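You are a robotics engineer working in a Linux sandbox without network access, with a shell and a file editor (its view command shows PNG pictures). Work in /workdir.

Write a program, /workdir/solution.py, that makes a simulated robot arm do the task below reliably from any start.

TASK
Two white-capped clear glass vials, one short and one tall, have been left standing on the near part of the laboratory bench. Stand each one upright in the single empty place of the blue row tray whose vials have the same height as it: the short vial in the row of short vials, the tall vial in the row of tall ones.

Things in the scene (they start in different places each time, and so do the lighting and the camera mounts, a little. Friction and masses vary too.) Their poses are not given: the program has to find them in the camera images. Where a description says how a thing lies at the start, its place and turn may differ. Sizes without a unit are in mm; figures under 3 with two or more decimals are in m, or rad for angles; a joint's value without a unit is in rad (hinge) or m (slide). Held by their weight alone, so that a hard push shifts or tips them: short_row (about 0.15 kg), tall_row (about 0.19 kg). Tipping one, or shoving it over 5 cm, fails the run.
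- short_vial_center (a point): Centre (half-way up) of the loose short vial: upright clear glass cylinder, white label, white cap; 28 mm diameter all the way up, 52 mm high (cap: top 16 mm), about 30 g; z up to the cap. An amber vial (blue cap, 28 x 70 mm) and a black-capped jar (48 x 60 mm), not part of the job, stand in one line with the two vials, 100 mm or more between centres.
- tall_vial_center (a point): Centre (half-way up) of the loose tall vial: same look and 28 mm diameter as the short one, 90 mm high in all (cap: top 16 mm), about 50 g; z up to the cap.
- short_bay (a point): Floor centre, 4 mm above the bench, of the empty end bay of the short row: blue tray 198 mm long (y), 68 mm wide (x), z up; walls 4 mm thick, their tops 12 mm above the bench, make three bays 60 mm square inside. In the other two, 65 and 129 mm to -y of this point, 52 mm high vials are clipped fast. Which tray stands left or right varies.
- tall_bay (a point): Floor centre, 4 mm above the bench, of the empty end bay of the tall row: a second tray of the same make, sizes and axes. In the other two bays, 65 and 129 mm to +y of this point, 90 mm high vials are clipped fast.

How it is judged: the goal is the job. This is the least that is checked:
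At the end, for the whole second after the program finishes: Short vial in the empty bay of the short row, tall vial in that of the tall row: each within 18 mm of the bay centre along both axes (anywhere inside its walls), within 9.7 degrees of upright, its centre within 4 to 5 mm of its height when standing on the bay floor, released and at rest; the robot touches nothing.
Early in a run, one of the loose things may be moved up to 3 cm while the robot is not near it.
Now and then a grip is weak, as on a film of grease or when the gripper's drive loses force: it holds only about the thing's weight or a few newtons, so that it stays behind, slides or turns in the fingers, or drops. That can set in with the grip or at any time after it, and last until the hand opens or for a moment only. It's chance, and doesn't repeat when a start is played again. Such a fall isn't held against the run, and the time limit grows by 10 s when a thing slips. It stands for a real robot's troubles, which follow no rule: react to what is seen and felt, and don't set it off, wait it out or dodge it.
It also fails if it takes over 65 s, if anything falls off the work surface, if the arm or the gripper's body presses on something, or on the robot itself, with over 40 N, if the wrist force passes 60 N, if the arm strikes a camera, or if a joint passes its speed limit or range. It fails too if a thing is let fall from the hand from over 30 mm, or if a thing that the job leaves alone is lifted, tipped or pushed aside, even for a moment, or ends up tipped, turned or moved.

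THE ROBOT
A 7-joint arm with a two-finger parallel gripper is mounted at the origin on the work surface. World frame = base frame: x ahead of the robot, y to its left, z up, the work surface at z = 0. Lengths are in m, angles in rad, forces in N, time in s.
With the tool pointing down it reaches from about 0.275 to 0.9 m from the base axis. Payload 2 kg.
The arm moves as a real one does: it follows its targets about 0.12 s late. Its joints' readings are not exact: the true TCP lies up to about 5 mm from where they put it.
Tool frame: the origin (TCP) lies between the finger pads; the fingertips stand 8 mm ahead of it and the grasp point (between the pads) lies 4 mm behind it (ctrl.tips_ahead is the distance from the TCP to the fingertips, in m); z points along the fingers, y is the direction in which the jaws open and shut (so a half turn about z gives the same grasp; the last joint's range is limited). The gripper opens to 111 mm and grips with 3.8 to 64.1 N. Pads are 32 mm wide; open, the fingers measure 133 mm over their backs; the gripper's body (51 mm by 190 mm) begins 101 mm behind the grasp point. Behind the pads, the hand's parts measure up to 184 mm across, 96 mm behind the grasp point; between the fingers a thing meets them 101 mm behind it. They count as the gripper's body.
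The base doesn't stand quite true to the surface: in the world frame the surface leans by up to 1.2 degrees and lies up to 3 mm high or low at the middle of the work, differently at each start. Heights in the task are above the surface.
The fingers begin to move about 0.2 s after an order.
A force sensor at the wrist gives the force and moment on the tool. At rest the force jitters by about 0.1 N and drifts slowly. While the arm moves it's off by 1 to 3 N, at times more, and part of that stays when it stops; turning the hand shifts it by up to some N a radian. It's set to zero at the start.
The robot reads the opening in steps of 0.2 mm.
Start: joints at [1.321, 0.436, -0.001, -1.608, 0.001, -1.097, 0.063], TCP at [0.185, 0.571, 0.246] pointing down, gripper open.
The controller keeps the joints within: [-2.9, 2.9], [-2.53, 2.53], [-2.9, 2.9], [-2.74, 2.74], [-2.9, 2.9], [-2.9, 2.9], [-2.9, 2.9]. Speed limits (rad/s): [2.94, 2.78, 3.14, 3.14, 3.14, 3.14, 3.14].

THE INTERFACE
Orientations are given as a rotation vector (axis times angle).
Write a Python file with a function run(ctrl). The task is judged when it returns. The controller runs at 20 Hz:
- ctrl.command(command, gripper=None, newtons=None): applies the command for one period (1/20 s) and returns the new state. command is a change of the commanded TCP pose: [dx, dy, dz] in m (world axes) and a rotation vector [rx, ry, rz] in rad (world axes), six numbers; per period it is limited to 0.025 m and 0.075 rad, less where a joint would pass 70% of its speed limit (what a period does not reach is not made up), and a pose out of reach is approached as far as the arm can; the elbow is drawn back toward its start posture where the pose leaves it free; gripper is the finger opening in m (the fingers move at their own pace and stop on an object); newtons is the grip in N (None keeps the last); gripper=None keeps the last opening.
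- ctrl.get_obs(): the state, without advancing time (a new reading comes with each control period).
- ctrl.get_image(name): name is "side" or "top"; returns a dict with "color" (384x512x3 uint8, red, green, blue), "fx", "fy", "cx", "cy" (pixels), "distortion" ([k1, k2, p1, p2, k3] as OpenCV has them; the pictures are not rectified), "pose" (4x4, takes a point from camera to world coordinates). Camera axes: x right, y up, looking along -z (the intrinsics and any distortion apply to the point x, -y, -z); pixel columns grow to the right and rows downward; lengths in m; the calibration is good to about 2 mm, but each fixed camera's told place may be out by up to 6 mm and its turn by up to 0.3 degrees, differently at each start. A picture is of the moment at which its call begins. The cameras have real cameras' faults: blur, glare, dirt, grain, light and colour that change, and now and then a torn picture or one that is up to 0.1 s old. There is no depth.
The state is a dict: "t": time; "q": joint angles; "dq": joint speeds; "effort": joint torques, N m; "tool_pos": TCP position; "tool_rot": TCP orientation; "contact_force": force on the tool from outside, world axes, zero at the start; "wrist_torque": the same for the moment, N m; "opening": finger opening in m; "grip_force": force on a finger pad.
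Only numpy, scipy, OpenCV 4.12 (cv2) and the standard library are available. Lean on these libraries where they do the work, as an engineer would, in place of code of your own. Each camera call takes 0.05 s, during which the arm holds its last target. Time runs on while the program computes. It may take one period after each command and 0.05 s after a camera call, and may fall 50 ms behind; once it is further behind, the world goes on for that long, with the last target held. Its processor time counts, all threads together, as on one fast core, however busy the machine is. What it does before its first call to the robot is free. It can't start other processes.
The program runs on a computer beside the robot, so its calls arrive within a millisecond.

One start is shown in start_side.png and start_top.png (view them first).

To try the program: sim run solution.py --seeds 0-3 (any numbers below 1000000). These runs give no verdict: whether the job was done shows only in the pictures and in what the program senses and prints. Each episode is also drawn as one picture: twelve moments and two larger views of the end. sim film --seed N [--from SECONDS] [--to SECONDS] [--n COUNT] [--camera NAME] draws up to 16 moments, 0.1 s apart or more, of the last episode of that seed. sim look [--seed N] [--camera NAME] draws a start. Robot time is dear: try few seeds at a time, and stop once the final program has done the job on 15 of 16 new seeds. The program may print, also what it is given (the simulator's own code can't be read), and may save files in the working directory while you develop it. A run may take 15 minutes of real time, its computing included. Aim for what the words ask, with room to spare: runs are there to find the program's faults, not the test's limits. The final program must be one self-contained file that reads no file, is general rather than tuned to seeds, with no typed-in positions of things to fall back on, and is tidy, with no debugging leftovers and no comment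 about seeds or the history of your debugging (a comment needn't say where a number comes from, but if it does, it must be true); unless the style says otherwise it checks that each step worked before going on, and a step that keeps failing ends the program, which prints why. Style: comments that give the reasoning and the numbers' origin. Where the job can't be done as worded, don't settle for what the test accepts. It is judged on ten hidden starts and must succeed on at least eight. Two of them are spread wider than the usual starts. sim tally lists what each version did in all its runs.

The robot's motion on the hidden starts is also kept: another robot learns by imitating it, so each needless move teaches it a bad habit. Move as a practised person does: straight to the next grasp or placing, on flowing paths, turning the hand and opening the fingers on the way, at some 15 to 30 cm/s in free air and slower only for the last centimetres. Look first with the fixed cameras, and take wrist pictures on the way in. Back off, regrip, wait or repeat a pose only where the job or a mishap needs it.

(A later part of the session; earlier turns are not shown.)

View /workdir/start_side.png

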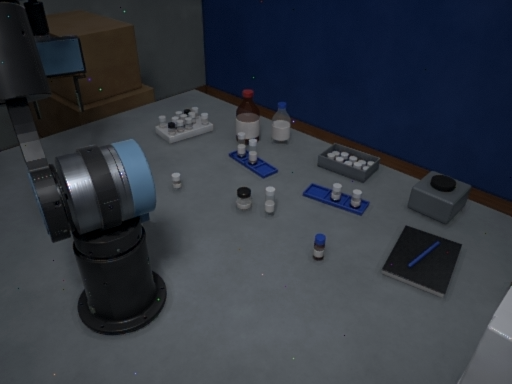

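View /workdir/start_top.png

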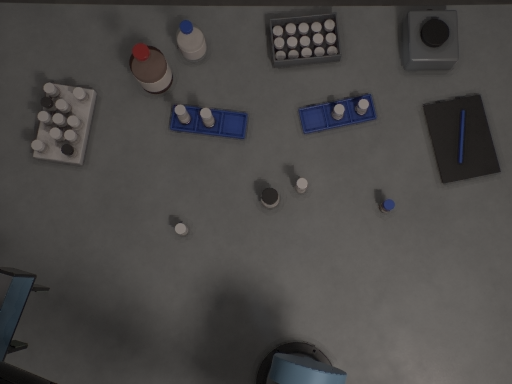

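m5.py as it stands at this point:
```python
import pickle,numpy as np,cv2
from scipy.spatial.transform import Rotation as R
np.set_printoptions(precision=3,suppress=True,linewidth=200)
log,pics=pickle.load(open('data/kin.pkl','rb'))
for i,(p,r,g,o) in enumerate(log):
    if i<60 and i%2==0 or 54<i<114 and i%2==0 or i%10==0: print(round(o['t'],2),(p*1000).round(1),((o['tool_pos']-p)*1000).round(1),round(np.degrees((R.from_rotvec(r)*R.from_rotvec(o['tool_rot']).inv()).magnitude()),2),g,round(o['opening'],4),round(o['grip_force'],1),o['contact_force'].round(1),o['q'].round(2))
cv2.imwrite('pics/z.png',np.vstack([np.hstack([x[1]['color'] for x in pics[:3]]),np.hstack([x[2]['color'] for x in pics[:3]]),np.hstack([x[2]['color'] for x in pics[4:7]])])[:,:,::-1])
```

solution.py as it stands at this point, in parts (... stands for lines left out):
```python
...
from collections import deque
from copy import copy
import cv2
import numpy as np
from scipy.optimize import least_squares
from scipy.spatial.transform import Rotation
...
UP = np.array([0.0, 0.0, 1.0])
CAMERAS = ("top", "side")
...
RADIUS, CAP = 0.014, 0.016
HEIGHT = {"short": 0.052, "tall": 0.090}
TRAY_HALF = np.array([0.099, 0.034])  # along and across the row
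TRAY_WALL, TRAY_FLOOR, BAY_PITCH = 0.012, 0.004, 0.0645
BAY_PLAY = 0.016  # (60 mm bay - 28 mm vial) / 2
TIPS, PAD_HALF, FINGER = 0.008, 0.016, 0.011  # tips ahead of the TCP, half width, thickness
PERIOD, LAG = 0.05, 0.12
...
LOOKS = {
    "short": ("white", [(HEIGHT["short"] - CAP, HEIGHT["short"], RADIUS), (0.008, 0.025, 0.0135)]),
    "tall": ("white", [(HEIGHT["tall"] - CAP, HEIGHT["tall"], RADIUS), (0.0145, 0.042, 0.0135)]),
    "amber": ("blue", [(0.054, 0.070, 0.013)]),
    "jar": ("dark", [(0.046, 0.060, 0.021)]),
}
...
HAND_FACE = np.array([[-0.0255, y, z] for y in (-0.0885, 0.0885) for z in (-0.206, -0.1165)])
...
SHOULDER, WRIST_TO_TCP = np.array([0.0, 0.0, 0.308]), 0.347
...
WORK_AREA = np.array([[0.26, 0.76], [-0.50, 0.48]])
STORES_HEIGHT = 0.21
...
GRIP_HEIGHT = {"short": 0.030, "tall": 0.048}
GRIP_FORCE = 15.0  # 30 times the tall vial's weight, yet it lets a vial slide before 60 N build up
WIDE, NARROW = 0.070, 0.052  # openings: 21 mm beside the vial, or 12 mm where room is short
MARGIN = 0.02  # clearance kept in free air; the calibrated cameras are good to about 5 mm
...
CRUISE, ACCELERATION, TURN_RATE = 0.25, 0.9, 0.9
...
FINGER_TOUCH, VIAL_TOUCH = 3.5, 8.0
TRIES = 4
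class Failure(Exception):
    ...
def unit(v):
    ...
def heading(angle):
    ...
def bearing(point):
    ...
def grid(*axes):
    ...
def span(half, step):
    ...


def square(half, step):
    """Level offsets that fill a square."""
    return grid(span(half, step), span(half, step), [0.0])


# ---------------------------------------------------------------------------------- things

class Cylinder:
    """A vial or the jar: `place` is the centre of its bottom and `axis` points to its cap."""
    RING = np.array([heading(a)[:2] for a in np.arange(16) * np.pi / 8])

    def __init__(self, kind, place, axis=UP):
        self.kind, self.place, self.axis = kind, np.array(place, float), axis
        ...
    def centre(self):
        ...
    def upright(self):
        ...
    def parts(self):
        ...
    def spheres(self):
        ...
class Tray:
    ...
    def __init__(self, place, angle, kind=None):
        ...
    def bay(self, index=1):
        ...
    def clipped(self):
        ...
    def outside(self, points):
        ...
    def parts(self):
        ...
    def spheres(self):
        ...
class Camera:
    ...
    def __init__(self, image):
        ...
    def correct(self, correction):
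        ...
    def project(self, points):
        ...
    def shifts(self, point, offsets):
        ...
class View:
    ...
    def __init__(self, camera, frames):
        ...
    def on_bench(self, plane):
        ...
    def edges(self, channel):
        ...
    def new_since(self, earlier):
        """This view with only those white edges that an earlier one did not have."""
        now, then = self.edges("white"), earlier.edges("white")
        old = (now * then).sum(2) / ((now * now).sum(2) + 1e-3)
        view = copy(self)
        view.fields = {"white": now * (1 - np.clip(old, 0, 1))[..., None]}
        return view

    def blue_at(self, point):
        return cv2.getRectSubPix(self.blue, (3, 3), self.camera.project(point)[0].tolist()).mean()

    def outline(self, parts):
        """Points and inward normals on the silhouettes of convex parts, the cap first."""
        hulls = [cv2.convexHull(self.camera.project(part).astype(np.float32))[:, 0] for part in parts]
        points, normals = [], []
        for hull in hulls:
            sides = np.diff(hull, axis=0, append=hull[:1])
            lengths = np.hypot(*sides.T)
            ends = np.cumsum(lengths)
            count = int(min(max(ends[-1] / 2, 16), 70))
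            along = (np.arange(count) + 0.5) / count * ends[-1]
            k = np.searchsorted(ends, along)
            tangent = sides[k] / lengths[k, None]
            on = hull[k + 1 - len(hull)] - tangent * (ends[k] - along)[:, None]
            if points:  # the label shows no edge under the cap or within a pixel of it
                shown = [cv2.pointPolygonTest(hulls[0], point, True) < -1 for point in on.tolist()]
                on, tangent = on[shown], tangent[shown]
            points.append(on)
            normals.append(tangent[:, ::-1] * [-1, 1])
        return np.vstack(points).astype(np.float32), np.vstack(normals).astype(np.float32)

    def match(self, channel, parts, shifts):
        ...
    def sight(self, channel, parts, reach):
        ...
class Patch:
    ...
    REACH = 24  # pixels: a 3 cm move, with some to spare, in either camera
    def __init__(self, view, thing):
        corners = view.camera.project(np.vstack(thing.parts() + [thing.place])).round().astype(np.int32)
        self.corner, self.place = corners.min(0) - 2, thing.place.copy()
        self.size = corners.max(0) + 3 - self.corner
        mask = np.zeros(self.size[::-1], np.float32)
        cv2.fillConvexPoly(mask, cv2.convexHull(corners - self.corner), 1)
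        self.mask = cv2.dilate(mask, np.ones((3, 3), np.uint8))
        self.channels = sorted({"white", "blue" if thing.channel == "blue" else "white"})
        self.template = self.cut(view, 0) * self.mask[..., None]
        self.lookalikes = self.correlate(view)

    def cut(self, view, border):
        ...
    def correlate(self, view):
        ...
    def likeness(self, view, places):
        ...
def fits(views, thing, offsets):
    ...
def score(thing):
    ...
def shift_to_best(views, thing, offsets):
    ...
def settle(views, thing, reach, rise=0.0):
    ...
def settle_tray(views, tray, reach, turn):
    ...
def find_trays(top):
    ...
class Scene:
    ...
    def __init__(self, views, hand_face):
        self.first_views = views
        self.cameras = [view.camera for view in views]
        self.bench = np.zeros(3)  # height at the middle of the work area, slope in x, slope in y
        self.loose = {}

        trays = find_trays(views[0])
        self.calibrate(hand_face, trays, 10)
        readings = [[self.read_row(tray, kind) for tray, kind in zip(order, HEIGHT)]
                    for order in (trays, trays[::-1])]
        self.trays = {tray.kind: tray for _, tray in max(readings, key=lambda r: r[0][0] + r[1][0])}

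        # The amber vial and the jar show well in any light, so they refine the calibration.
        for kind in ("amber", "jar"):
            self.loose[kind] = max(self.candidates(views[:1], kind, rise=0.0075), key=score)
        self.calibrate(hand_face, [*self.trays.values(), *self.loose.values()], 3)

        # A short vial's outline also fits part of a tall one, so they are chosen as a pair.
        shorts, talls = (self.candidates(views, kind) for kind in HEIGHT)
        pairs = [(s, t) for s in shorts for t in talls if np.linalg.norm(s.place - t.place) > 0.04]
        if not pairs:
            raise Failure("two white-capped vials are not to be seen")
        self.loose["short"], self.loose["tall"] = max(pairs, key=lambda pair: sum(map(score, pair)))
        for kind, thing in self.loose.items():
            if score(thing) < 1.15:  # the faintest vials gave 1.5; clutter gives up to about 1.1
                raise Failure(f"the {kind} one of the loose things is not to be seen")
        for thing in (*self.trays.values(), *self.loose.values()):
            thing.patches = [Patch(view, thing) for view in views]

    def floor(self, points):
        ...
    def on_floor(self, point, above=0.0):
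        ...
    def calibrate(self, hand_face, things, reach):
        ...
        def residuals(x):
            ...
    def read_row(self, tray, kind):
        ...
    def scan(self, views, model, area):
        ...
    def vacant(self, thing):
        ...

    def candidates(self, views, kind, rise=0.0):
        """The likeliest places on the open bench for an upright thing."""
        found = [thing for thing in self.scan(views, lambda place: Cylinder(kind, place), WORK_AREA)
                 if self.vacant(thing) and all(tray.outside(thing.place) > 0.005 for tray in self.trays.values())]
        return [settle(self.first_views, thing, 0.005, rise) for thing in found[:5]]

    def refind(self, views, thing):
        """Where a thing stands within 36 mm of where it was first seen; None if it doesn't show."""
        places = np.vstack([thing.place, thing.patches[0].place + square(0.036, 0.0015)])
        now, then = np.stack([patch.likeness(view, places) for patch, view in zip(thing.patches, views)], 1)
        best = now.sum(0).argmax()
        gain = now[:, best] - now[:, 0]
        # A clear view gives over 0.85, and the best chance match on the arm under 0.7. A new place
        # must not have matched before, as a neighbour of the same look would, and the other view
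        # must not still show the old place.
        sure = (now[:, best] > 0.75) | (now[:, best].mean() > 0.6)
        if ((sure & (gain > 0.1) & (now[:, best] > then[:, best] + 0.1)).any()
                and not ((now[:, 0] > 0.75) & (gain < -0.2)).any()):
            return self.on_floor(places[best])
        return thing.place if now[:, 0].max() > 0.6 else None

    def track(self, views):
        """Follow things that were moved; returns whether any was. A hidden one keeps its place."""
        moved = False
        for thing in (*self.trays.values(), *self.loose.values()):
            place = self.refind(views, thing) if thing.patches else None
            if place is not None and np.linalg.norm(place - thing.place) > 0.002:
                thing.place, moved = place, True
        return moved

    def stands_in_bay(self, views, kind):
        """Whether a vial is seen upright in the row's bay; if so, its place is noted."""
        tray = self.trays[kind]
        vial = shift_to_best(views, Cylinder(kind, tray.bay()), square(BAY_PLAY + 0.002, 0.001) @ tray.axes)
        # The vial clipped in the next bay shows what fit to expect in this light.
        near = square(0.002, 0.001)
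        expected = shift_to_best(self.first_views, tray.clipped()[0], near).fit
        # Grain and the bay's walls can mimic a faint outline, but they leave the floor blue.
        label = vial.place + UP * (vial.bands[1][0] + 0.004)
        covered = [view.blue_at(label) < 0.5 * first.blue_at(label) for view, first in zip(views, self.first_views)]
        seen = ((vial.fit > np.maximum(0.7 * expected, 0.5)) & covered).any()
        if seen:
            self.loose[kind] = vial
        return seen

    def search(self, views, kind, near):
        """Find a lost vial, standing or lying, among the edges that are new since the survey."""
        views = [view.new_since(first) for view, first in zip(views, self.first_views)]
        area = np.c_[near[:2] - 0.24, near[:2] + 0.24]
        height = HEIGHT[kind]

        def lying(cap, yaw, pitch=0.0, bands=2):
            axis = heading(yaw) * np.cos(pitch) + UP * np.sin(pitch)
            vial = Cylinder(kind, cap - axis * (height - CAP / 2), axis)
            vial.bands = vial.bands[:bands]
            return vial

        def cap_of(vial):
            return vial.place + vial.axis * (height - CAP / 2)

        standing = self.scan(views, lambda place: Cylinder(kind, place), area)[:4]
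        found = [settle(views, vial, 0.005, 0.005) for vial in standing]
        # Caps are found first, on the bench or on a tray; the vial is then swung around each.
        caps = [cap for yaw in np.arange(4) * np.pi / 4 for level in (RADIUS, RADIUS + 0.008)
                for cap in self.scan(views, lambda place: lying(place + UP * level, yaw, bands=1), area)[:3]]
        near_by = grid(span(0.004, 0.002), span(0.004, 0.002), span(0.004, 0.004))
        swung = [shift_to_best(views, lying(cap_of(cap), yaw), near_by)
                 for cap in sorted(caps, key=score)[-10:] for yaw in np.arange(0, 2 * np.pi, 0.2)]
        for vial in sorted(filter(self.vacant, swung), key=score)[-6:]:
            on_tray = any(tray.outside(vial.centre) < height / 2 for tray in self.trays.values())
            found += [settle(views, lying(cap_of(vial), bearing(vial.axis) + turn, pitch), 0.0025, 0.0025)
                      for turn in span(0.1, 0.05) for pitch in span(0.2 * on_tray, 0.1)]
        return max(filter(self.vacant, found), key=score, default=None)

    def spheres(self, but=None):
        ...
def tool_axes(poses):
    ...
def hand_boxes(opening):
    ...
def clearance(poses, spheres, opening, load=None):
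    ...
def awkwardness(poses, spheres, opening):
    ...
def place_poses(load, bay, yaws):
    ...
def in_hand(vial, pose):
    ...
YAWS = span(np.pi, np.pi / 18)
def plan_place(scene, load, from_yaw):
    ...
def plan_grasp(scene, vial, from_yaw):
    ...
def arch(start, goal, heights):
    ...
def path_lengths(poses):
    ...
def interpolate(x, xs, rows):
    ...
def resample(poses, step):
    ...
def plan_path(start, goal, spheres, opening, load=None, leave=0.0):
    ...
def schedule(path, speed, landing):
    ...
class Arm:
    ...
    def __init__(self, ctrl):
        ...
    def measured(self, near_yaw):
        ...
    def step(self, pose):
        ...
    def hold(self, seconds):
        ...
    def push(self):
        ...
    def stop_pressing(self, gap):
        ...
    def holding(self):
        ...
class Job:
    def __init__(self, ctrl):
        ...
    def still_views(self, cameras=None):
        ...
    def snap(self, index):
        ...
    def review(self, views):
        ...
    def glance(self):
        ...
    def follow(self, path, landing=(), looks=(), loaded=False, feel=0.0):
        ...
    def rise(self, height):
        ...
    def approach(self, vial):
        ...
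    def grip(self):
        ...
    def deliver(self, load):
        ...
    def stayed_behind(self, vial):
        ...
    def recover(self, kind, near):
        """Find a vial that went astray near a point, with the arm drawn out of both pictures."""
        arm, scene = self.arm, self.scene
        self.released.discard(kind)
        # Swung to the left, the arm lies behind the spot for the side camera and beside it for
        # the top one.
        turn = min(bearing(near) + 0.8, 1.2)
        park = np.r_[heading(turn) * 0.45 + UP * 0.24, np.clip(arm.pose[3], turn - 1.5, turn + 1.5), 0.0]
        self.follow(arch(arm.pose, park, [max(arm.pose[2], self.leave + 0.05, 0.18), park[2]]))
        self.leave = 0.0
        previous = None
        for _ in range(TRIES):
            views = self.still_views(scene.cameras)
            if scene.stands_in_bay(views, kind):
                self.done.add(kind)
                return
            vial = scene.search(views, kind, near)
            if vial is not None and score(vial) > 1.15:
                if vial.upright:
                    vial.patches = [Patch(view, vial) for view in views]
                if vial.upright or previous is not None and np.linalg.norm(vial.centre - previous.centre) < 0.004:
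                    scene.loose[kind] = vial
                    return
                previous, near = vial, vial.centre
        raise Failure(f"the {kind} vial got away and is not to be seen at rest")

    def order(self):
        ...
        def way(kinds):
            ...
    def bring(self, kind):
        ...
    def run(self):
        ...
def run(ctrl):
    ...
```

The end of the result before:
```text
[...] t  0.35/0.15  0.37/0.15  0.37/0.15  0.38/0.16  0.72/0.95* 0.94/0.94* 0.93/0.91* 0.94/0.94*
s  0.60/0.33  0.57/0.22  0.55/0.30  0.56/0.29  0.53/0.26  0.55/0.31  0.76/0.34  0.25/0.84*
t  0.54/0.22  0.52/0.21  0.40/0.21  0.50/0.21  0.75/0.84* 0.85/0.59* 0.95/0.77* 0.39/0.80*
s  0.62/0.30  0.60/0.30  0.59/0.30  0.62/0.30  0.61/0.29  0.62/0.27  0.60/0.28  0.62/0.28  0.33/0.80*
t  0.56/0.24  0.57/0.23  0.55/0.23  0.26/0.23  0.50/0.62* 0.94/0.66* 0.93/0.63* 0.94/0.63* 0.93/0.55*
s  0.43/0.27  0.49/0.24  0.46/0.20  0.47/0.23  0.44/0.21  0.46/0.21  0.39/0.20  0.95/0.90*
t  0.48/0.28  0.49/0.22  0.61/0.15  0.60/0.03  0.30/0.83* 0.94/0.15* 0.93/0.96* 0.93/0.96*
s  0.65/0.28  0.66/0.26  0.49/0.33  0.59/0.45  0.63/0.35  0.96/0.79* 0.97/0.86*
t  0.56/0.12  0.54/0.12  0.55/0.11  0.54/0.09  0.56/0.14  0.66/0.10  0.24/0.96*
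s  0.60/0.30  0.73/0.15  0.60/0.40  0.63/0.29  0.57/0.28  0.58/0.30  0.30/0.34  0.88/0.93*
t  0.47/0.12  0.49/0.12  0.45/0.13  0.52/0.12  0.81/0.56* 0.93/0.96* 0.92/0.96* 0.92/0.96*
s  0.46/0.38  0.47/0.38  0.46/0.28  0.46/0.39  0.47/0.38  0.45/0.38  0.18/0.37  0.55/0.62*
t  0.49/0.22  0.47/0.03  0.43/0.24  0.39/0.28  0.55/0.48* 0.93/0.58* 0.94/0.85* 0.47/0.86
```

```bash
cd /workdir; python3 - <<'E'
s=open('solution.py').read()
def rep(a,b):
    global s
    assert s.count(a)==1,a
    s=s.replace(a,b)
def cut(a,b,new):
    global s
    i=s.index(a);j=s.index(b,i);s=s[:i]+new+s[j:]
cut("        self.channels = sorted(","def fits(",'''        self.channels = ("white", "blue") if thing.channel == "blue" else ("white",)
        self.template = self.cut(view, self.corner, self.size) * self.mask[..., None]

    def cut(self, view, corner, size):
        move = np.c_[np.eye(2), -corner]
        return np.dstack([cv2.warpAffine(view.edges(channel), move, size.tolist(), flags=cv2.INTER_NEAREST)
                          for channel in self.channels])

    def likeness(self, view, centre, offsets):
        """Normalised correlation with the thing standing at each offset from `centre`."""
        jump = np.diff(view.camera.project([self.place, centre]), axis=0)[0]
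        window = self.cut(view, self.corner + jump.round() - self.REACH, self.size + 2 * self.REACH)
        own = (self.template ** 2).sum() + 1e-6
        # A nearly blank spot is not scaled up to a match.
        energy = np.maximum(cv2.matchTemplate((window ** 2).sum(2), self.mask, cv2.TM_CCORR), 0.7 * own)
        table = cv2.matchTemplate(window, self.template, cv2.TM_CCORR) / np.sqrt(own * energy)
        where = view.camera.shifts(centre, offsets) + jump - jump.round() + self.REACH
        return cv2.remap(table, where[None].astype(np.float32), None, cv2.INTER_CUBIC)[0]


def likeness(views, patches, centre, offsets):
    return np.array([patch.likeness(view, centre, offsets) for patch, view in zip(patches, views)])


def remember(views, thing):
    """Note how the thing looks, and how much its surroundings already resemble it."""
    thing.patches = [Patch(view, thing) for view in views]
    thing.lookalikes = likeness(views, thing.patches, thing.place, NUDGES)
    return thing


''')
rep('''# ---------------------------------------------------------------------------------- things
''','''# Where a thing may have been moved to: 3 cm, and a little for the error of measurement.
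NUDGES = np.array([offset for offset in square(0.034, 0.0015) if np.linalg.norm(offset) < 0.034])


# ---------------------------------------------------------------------------------- things
''')
cut('''
    def blue_at(''',"\n    def outline(","")
rep('''            thing.patches = [Patch(view, thing) for view in views]

    def floor''','''            remember(views, thing)
        # A vial in its bay will look just like the one clipped in next to it.
        self.samples = {kind: remember(views, tray.clipped()[0]) for kind, tray in self.trays.items()}

    def floor''')
cut("    def refind(","    def track(",'''    def refind(self, views, thing):
        """Where a remembered thing stands now; None if it doesn't show."""
        origin = thing.patches[0].place
        both = likeness(views, thing.patches, origin, np.vstack([thing.place - origin, NUDGES]))
        stayed, best = both[:, 0], both[:, 1:].sum(0).argmax()
        there = both[:, 1 + best]
        # A clear view gives over 0.85 and chance on the arm up to 0.75, in one view only. A new
        # place must not have matched before, as a neighbour of the same look would, and the other
        # view must not still show the old place.
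        sure = ((there > 0.8) | (there.mean() > 0.6)) & (there > np.maximum(stayed, thing.lookalikes[:, best]) + 0.1)
        if sure.any() and not ((stayed > 0.8) & (there < stayed - 0.2)).any():
            return self.on_floor(origin + NUDGES[best])
        return thing.place if stayed.max() > 0.6 else None

''')
cut("    def stands_in_bay(","    def search(",'''    def stands_in_bay(self, views, kind):
        """Whether either camera sees a vial upright in the row's bay; if so, its place is noted."""
        tray = self.trays[kind]
        offsets = square(BAY_PLAY, 0.001) @ tray.axes
        alike = likeness(views, self.samples[kind].patches, tray.bay(), offsets)
        # An empty or hidden bay gave up to 0.76 from above and 0.47 from the side.
        margin = alike.max(1) - [0.83, 0.52]
        if margin.max() > 0:
            self.loose[kind] = Cylinder(kind, tray.bay() + offsets[alike[margin > 0].sum(0).argmax()])
            self.loose[kind].fit = alike.max(1)
        return margin.max() > 0

''')
rep("                    vial.patches = [Patch(view, vial) for view in views]\n","                    remember(views, vial)\n")
open('solution.py','w').write(s)
E
cat > drop.py <<'E'
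import importlib.util,numpy as np
spec=importlib.util.spec_from_file_location('dev','/workdir/dev.py');dev=importlib.util.module_from_spec(spec);spec.loader.exec_module(dev)
def run(ctrl):
    plan=eval(open('/workdir/plan.txt').read())  # {grip number: (delay, duration, opening)}
    st=dict(n=0,t0=None,prev=1)
    def hook(spy,g):
        o=spy.get_obs()
        if g==0 and st['prev']!=0: st['n']+=1;st['t0']=None
        st['prev']=g
        if g==0 and st['t0'] is None and o['grip_force']>10: st['t0']=o['t']
        if g==0 and st['t0'] and st['n'] in plan:
            d,T,w=plan[st['n']]
            if d<=o['t']-st['t0']<d+T: return w
        return g
    dev.run(ctrl,hook)
E
echo '{1:(0.0,0.55,0.036),3:(0.7,0.2,0.036)}' > plan.txt; sim run drop.py --seeds 9-12
```

```text
seed 9: stopped at 65.00 s: out of time (65.0 s, 3.48 s of it while the program computed)
  peaks (forces smoothed over 0.04 s; joint_speed as a share of its limit): {'wrist_N': 32.1, 'joint_speed': 0.69}
  printed:
    0.66 __init__ amber [436. -89.] [1.29 0.98] jar [439.  91.] [1.29 1.34] short [ 523. -311.] [1.13 0.88] tall [403. 243.] [0.93 0.68]
    2.26 track {'amber': array([436., -89.]), 'jar': array([439.,  91.]), 'short': array([ 523., -311.]), 'tall': array([403., 243.])}{'short': array([524.,   4.]), 'tall': array([701.,  37.])}
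    2.26 follow moved pose [377. 281. 134.] [70. -0.] end-dz 88.1 zmax 0.246
    2.96 follow arrived pose [403. 243.  46.] [70.  0.] end-dz 0.0 zmax 0.134
    4.21 follow lost pose [470. 185. 160.] [70.  0.] end-dz 116.9 zmax 0.199
    The tall vial is not in the hand; looking for it.
    6.36 follow arrived pose [174. 415. 240.] [70.  0.] end-dz 0.0 zmax 0.240
    6.66 stands_in_bay tall False 
    7.14 search [520.   5.  -5.] [0. 0. 1.] [0.94 0.41]
    9.94 follow arrived pose [520.   5.  43.] [120.   0.] end-dz 0.0 zmax 0.240
    12.19 follow touched pose [714. -26.  82.] [120.   0.] end-dz 38.8 zmax 0.180
    12.84 stands_in_bay tall False 
    13.84 track {'amber': array([436., -89.]), 'jar': array([439.,  91.]), 'short': array([ 523., -311.]), 'tall': array([714., -26.])}{'short': array([524.,   4.]), 'tall': array([704.,  48.])}
    13.84 stands_in_bay tall False 
    13.84 follow moved pose [ 561. -254.   98.] [96.  0.] end-dz 65.9 zmax 0.130
    14.54 follow arrived pose [ 523. -311.   32.] [90.  0.] end-dz 0.0 zmax 0.098
    14.69 stands_in_bay tall False 
    16.19 follow lost pose [ 519. -104.  134.] [112.   0.] end-dz 108.8 zmax 0.144
    The short vial is not in the hand; looking for it.
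    18.49 follow arrived pose [371. 255. 240.] [112.   0.] end-dz 0.0 zmax 0.240
    18.79 stands_in_bay short False 
    19.18 search [ 493. -170.   15.] [-0.97  0.24  0.  ] [0.95 0.95]
    19.48 stands_in_bay short False 
    19.88 search [ 492. -172.   16.] [-0.96  0.29  0.  ] [0.94 0.97]
    21.48 stands_in_bay tall False 
    22.43 stands_in_bay tall False 
    24.63 follow arrived pose [ 459. -162.   21.] [-17.  30.] end-dz 0.0 zmax 0.240
    24.78 stands_in_bay tall False 
    27.58 stands_in_bay tall False 
    28.73 follow touched pose [516.  73.  34.] [ 70. -60.] end-dz 4.5 zmax 0.141
    29.58 follow arrived pose [516.  73. 109.] [ 70. -60.] end-dz 0.0 zmax 0.109
    29.68 stands_in_bay tall False 
    29.68 stands_in_bay short True [0.8  0.64] off [-8. -4.  0.]
    31.48 follow arrived pose [320. 316. 240.] [70.  0.] end-dz 0.0 zmax 0.240
    31.78 stands_in_bay tall False 
    32.25 search [710. -16.  -7.] [0. 0. 1.] [0.68 0.64]
    34.80 follow touched pose [710. -16.  62.] [90.  0.] end-dz 21.5 zmax 0.240
    The tall vial is not in the hand; looking for it.
    36.60 follow arrived pose [710. -16. 132.] [90.  0.] end-dz 0.0 zmax 0.132
    39.40 follow arrived pose [321. 316. 240.] [90.  0.] end-dz 0.0 zmax 0.240
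    39.70 stands_in_bay tall False 
    40.12 search [701.  49.   3.] [0. 0. 1.] [0.66 0.67]
    41.02 track {'amber': array([436., -89.]), 'jar': array([439.,  91.]), 'short': array([507.,  64.]), 'tall': array([701.,  49.])}{'short': array([524.,   4.]), 'tall': array([700.,  49.])}
    41.02 follow moved pose [472. 209. 196.] [106.   0.] end-dz 145.7 zmax 0.240
    42.67 follow arrived pose [701.  49.  51.] [130.   0.] end-dz 0.0 zmax 0.196
    45.17 follow touched pose [712. -14.  66.] [120.   0.] end-dz 23.5 zmax 0.247
    46.02 follow arrived pose [712. -14. 146.] [120.   0.] end-dz 0.0 zmax 0.146
    46.12 stands_in_bay tall False 
    48.57 follow arrived pose [320. 317. 240.] [120.   0.] end-dz 0.0 zmax 0.240
    48.87 stands_in_bay tall False 
    49.22 search [ 700. -163.   -6.] [0. 0. 1.] [0.76 0.55]
    52.32 follow arrived pose [ 700. -163.   42.] [90.  0.] end-dz 0.0 zmax 0.240
    54.97 follow arrived pose [712. -14.  43.] [90.  0.] end-dz 0.0 zmax 0.139
    55.92 follow arrived pose [712. -14. 146.] [90.  0.] end-dz 0.0 zmax 0.146
    56.02 stands_in_bay tall False 
    58.47 follow arrived pose [320. 317. 240.] [90.  0.] end-dz 0.0 zmax 0.240
    58.77 stands_in_bay tall False 
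    59.38 search [668. 198.   4.] [0. 0. 1.] [0.67 0.67]
    61.52 follow arrived pose [668. 198.  52.] [90.  0.] end-dz 0.0 zmax 0.240
    64.12 follow touched pose [712. -14.  94.] [90.  0.] end-dz 50.8 zmax 0.219
    64.88 follow arrived pose [712. -14. 146.] [90.  0.] end-dz 0.0 zmax 0.146
    64.97 stands_in_bay tall False 
seed 10: ran (22.27 s, 2.08 s of it while the program computed)
  peaks (forces smoothed over 0.04 s; joint_speed as a share of its limit): {'wrist_N': 22.28, 'joint_speed': 0.23}
  printed:
    0.64 __init__ amber [445. 217.] [1.29 1.14] jar [ 455. -267.] [1.39 1.2 ] short [546. 127.] [1.24 0.78] tall [427. -53.] [1.18 0.92]
    3.54 follow arrived pose [546. 127.  31.] [70.  0.] end-dz 0.0 zmax 0.246
    4.44 track {'amber': array([445., 217.]), 'jar': array([ 455., -267.]), 'tall': array([427., -53.])}{'short': array([655., 105.]), 'tall': array([ 517., -156.])}
    4.44 follow moved pose [580. 138.  98.] [67.  0.] end-dz 70.4 zmax 0.101
    4.84 follow lost pose [662. 167.  81.] [60.  0.] end-dz 54.1 zmax 0.100
    The short vial is not in the hand; looking for it.
    7.74 follow arrived pose [225. 390. 240.] [60.  0.] end-dz 0.0 zmax 0.240
    8.04 stands_in_bay short False 
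    8.58 search [535. 128.  -1.] [0. 0. 1.] [0.94 0.62]
    10.88 follow arrived pose [535. 128.  29.] [60.  0.] end-dz 0.0 zmax 0.240
    13.08 follow touched pose [666. 168.  31.] [60.  0.] end-dz 3.8 zmax 0.100
    13.78 stands_in_bay short False 
    14.78 stands_in_bay short True [0.97 0.9 ] off [-3.  4.  0.]
    15.43 follow arrived pose [427. -53.  48.] [60.  0.] end-dz 0.0 zmax 0.114
    17.03 follow lost pose [ 495. -166.  215.] [67.  0.] end-dz 172.3 zmax 0.217
    The tall vial is not in the hand; looking for it.
    19.18 follow arrived pose [400. 206. 240.] [67.  0.] end-dz 0.0 zmax 0.240
    19.48 stands_in_bay tall False 
    20.03 search [ 409. -152.   17.] [0.98 0.15 0.1 ] [1.12 0.73]
    20.33 stands_in_bay tall False 
    20.92 search [ 410. -152.   17.] [0.98 0.15 0.1 ] [1.13 0.74]
    Stopped: there is no room for the fingers around the tall vial.
    /workdir/data/r_1799215799182512870.pkl
seed 11: ran (31.02 s, 1.62 s of it while the program computed)
  peaks (forces smoothed over 0.04 s; joint_speed as a share of its limit): {'wrist_N': 22.36, 'joint_speed': 0.7}
  printed:
    0.62 __init__ amber [413. 115.] [1.29 1.05] jar [ 456. -225.] [1.31 1.29] short [ 542. -170.] [0.88 1.11] tall [539. 290.] [0.99 1.21]
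    2.47 track {'amber': array([413., 115.]), 'jar': array([ 456., -225.]), 'short': array([ 548., -191.]), 'tall': array([539., 290.])}{'short': array([482.,  63.]), 'tall': array([ 683., -195.])}
    2.47 follow moved pose [508. 315. 132.] [70. -0.] end-dz 86.8 zmax 0.246
    3.17 follow arrived pose [539. 290.  45.] [70.  0.] end-dz 0.0 zmax 0.133
    4.47 follow lost pose [563. 190. 158.] [66.  0.] end-dz 112.6 zmax 0.212
    The tall vial is not in the hand; looking for it.
    6.82 follow arrived pose [194. 406. 240.] [66.  0.] end-dz 0.0 zmax 0.240
    7.12 stands_in_bay tall False 
    7.49 search [532. 290.  -4.] [0. 0. 1.] [0.65 0.54]
    9.64 follow arrived pose [532. 290.  44.] [60.  0.] end-dz 0.0 zmax 0.240
    14.19 follow touched pose [ 671. -258.   51.] [50.  0.] end-dz 5.0 zmax 0.218
    15.34 stands_in_bay tall True [0.2  0.96] off [4. 5. 0.]
    15.99 follow arrived pose [ 548. -191.   31.] [50.  0.] end-dz 0.0 zmax 0.138
    17.64 follow lost pose [515.  15. 131.] [50. -0.] end-dz 106.9 zmax 0.136
    The short vial is not in the hand; looking for it.
    19.89 follow arrived pose [304. 332. 240.] [50.  0.] end-dz 0.0 zmax 0.240
    20.19 stands_in_bay short False 
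    20.71 search [543.  29.  15.] [-0.21 -0.98  0.  ] [0.93 0.94]
    21.01 stands_in_bay short False 
    21.42 search [544.  30.  14.] [-0.21 -0.98  0.  ] [0.76 0.91]
    25.37 follow arrived pose [536.  -4.  21.] [78. 55.] end-dz 0.0 zmax 0.240
    28.77 follow arrived pose [498. 134.  28.] [ 80. -35.] end-dz 0.0 zmax 0.099
    29.62 follow arrived pose [498. 134. 107.] [ 80. -35.] end-dz 0.0 zmax 0.107
    29.72 stands_in_bay short True [0.92 0.86] off [-7. -5.  0.]
    The short vial is seen standing in its bay, 9 mm from the centre.
    The tall vial is seen standing in its bay, 7 mm from the centre.
    /workdir/data/r_1799215812342928276.pkl
seed 12: ran (24.32 s, 2.77 s of it while the program computed)
  peaks (forces smoothed over 0.04 s; joint_speed as a share of its limit): {'wrist_N': 23.25, 'joint_speed': 0.36}
  printed:
    0.65 __init__ amber [475.  73.] [1.28 1.19] jar [379. 120.] [1.36 1.29] short [ 397. -356.] [0.89 0.9 ] tall [ 470. -102.] [1.09 1.06]
    3.40 track {'amber': array([475.,  73.]), 'jar': array([379., 120.]), 'short': array([ 397., -356.]), 'tall': array([ 470., -102.])}{'short': array([ 685., -122.]), 'tall': array([489., 273.])}
    3.40 follow moved pose [329. -57. 139.] [71. -0.] end-dz 105.9 zmax 0.246
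    5.00 follow arrived pose [ 397. -356.   33.] [70.  0.] end-dz 0.0 zmax 0.139
    6.30 follow lost pose [ 491. -262.  114.] [64.  0.] end-dz 84.9 zmax 0.128
    The short vial is not in the hand; looking for it.
    8.75 follow arrived pose [429. 137. 240.] [64.  0.] end-dz 0.0 zmax 0.240
    9.05 stands_in_bay short False 
    9.62 search [ 671. -186.    8.] [0. 0. 1.] [0.78 0.62]
    11.87 follow arrived pose [ 671. -186.   38.] [40.  0.] end-dz 0.0 zmax 0.240
    14.27 follow touched pose [695. -58.  37.] [50.  0.] end-dz 7.8 zmax 0.154
    15.62 stands_in_bay short True [0.16 0.8 ] off [-3.  1.  0.]
    16.32 follow arrived pose [ 470. -102.   48.] [50.  0.] end-dz 0.0 zmax 0.125
    17.92 follow lost pose [472.  17. 199.] [50. -0.] end-dz 158.1 zmax 0.202
    The tall vial is not in the hand; looking for it.
    19.97 follow arrived pose [302. 334. 240.] [50.  0.] end-dz 0.0 zmax 0.240
    20.27 stands_in_bay tall False 
    20.76 search [711. -73.   5.] [-0.22  0.95  0.2 ] [0.62 0.8 ]
    21.06 stands_in_bay tall False 
    21.53 search [709.  34.   6.] [-0.06 -0.99  0.1 ] [0.67 0.68]
    21.83 stands_in_bay tall False 
    22.28 search [711. -73.   5.] [-0.22  0.95  0.2 ] [0.62 0.79]
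    22.58 stands_in_bay tall False 
    23.02 search [709.  34.   5.] [-0.06 -0.99  0.1 ] [0.68 0.68]
    Stopped: the tall vial got away and is not to be seen at rest.
    /workdir/data/r_1799215800713806514.pkl
seed 9 drawn, picture: /workdir/pics/film_30_9.png
seed 10 drawn, picture: /workdir/pics/film_30_10.png
seed 11 drawn, picture: /workdir/pics/film_30_11.png
seed 12 drawn, picture: /workdir/pics/film_30_12.png
4 run
```

View /workdir/pics/film_30_12.png

View /workdir/pics/film_30_11.png

```bash
cd /workdir; cat > still.py <<'E'
import pickle,glob,numpy as np,cv2
def stills(f):
    log,pics=pickle.load(open(f,'rb'));out=[];i=0
    while i+5<len(pics):
        if pics[i][0]=='top' and pics[i+5][1]['t']-pics[i][1]['t']<.3: out.append({'obs':pics[i][1],'top':[p[2] for p in pics[i:i+6:2]],'side':[p[2] for p in pics[i+1:i+6:2]]});i+=6
        else:i+=1
    return out
if __name__=='__main__':
  import sys
  ts=[]
  for f in sorted(glob.glob('data/r_*'))[int(sys.argv[1]):]:
    last=-9
    for d in stills(f)[1:]:
        if d['obs']['t']-last<2: last=d['obs']['t'];continue
        last=d['obs']['t'];row=[]
        for n,b in(('top',(140,450,70,290)),('side',(150,420,100,320))):
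            t=np.median([x['color'] for x in d[n]],0)[b[2]:b[3],b[0]:b[1],::-1];row.append(np.clip(t*130/np.median(t),0,255).astype(np.uint8))
        t=cv2.resize(np.hstack(row),None,fx=1.7,fy=1.7,interpolation=cv2.INTER_CUBIC);cv2.putText(t,f[-8:]+' %.1f'%last,(5,15),0,.5,(0,0,255));ts.append(t)
  if len(ts)%2:ts.append(ts[0]*0)
  cv2.imwrite('pics/z.png',np.vstack([np.hstack(ts[i:i+2]) for i in range(0,len(ts),2)]))
E
python3 still.py 9
```

View /workdir/pics/z.png

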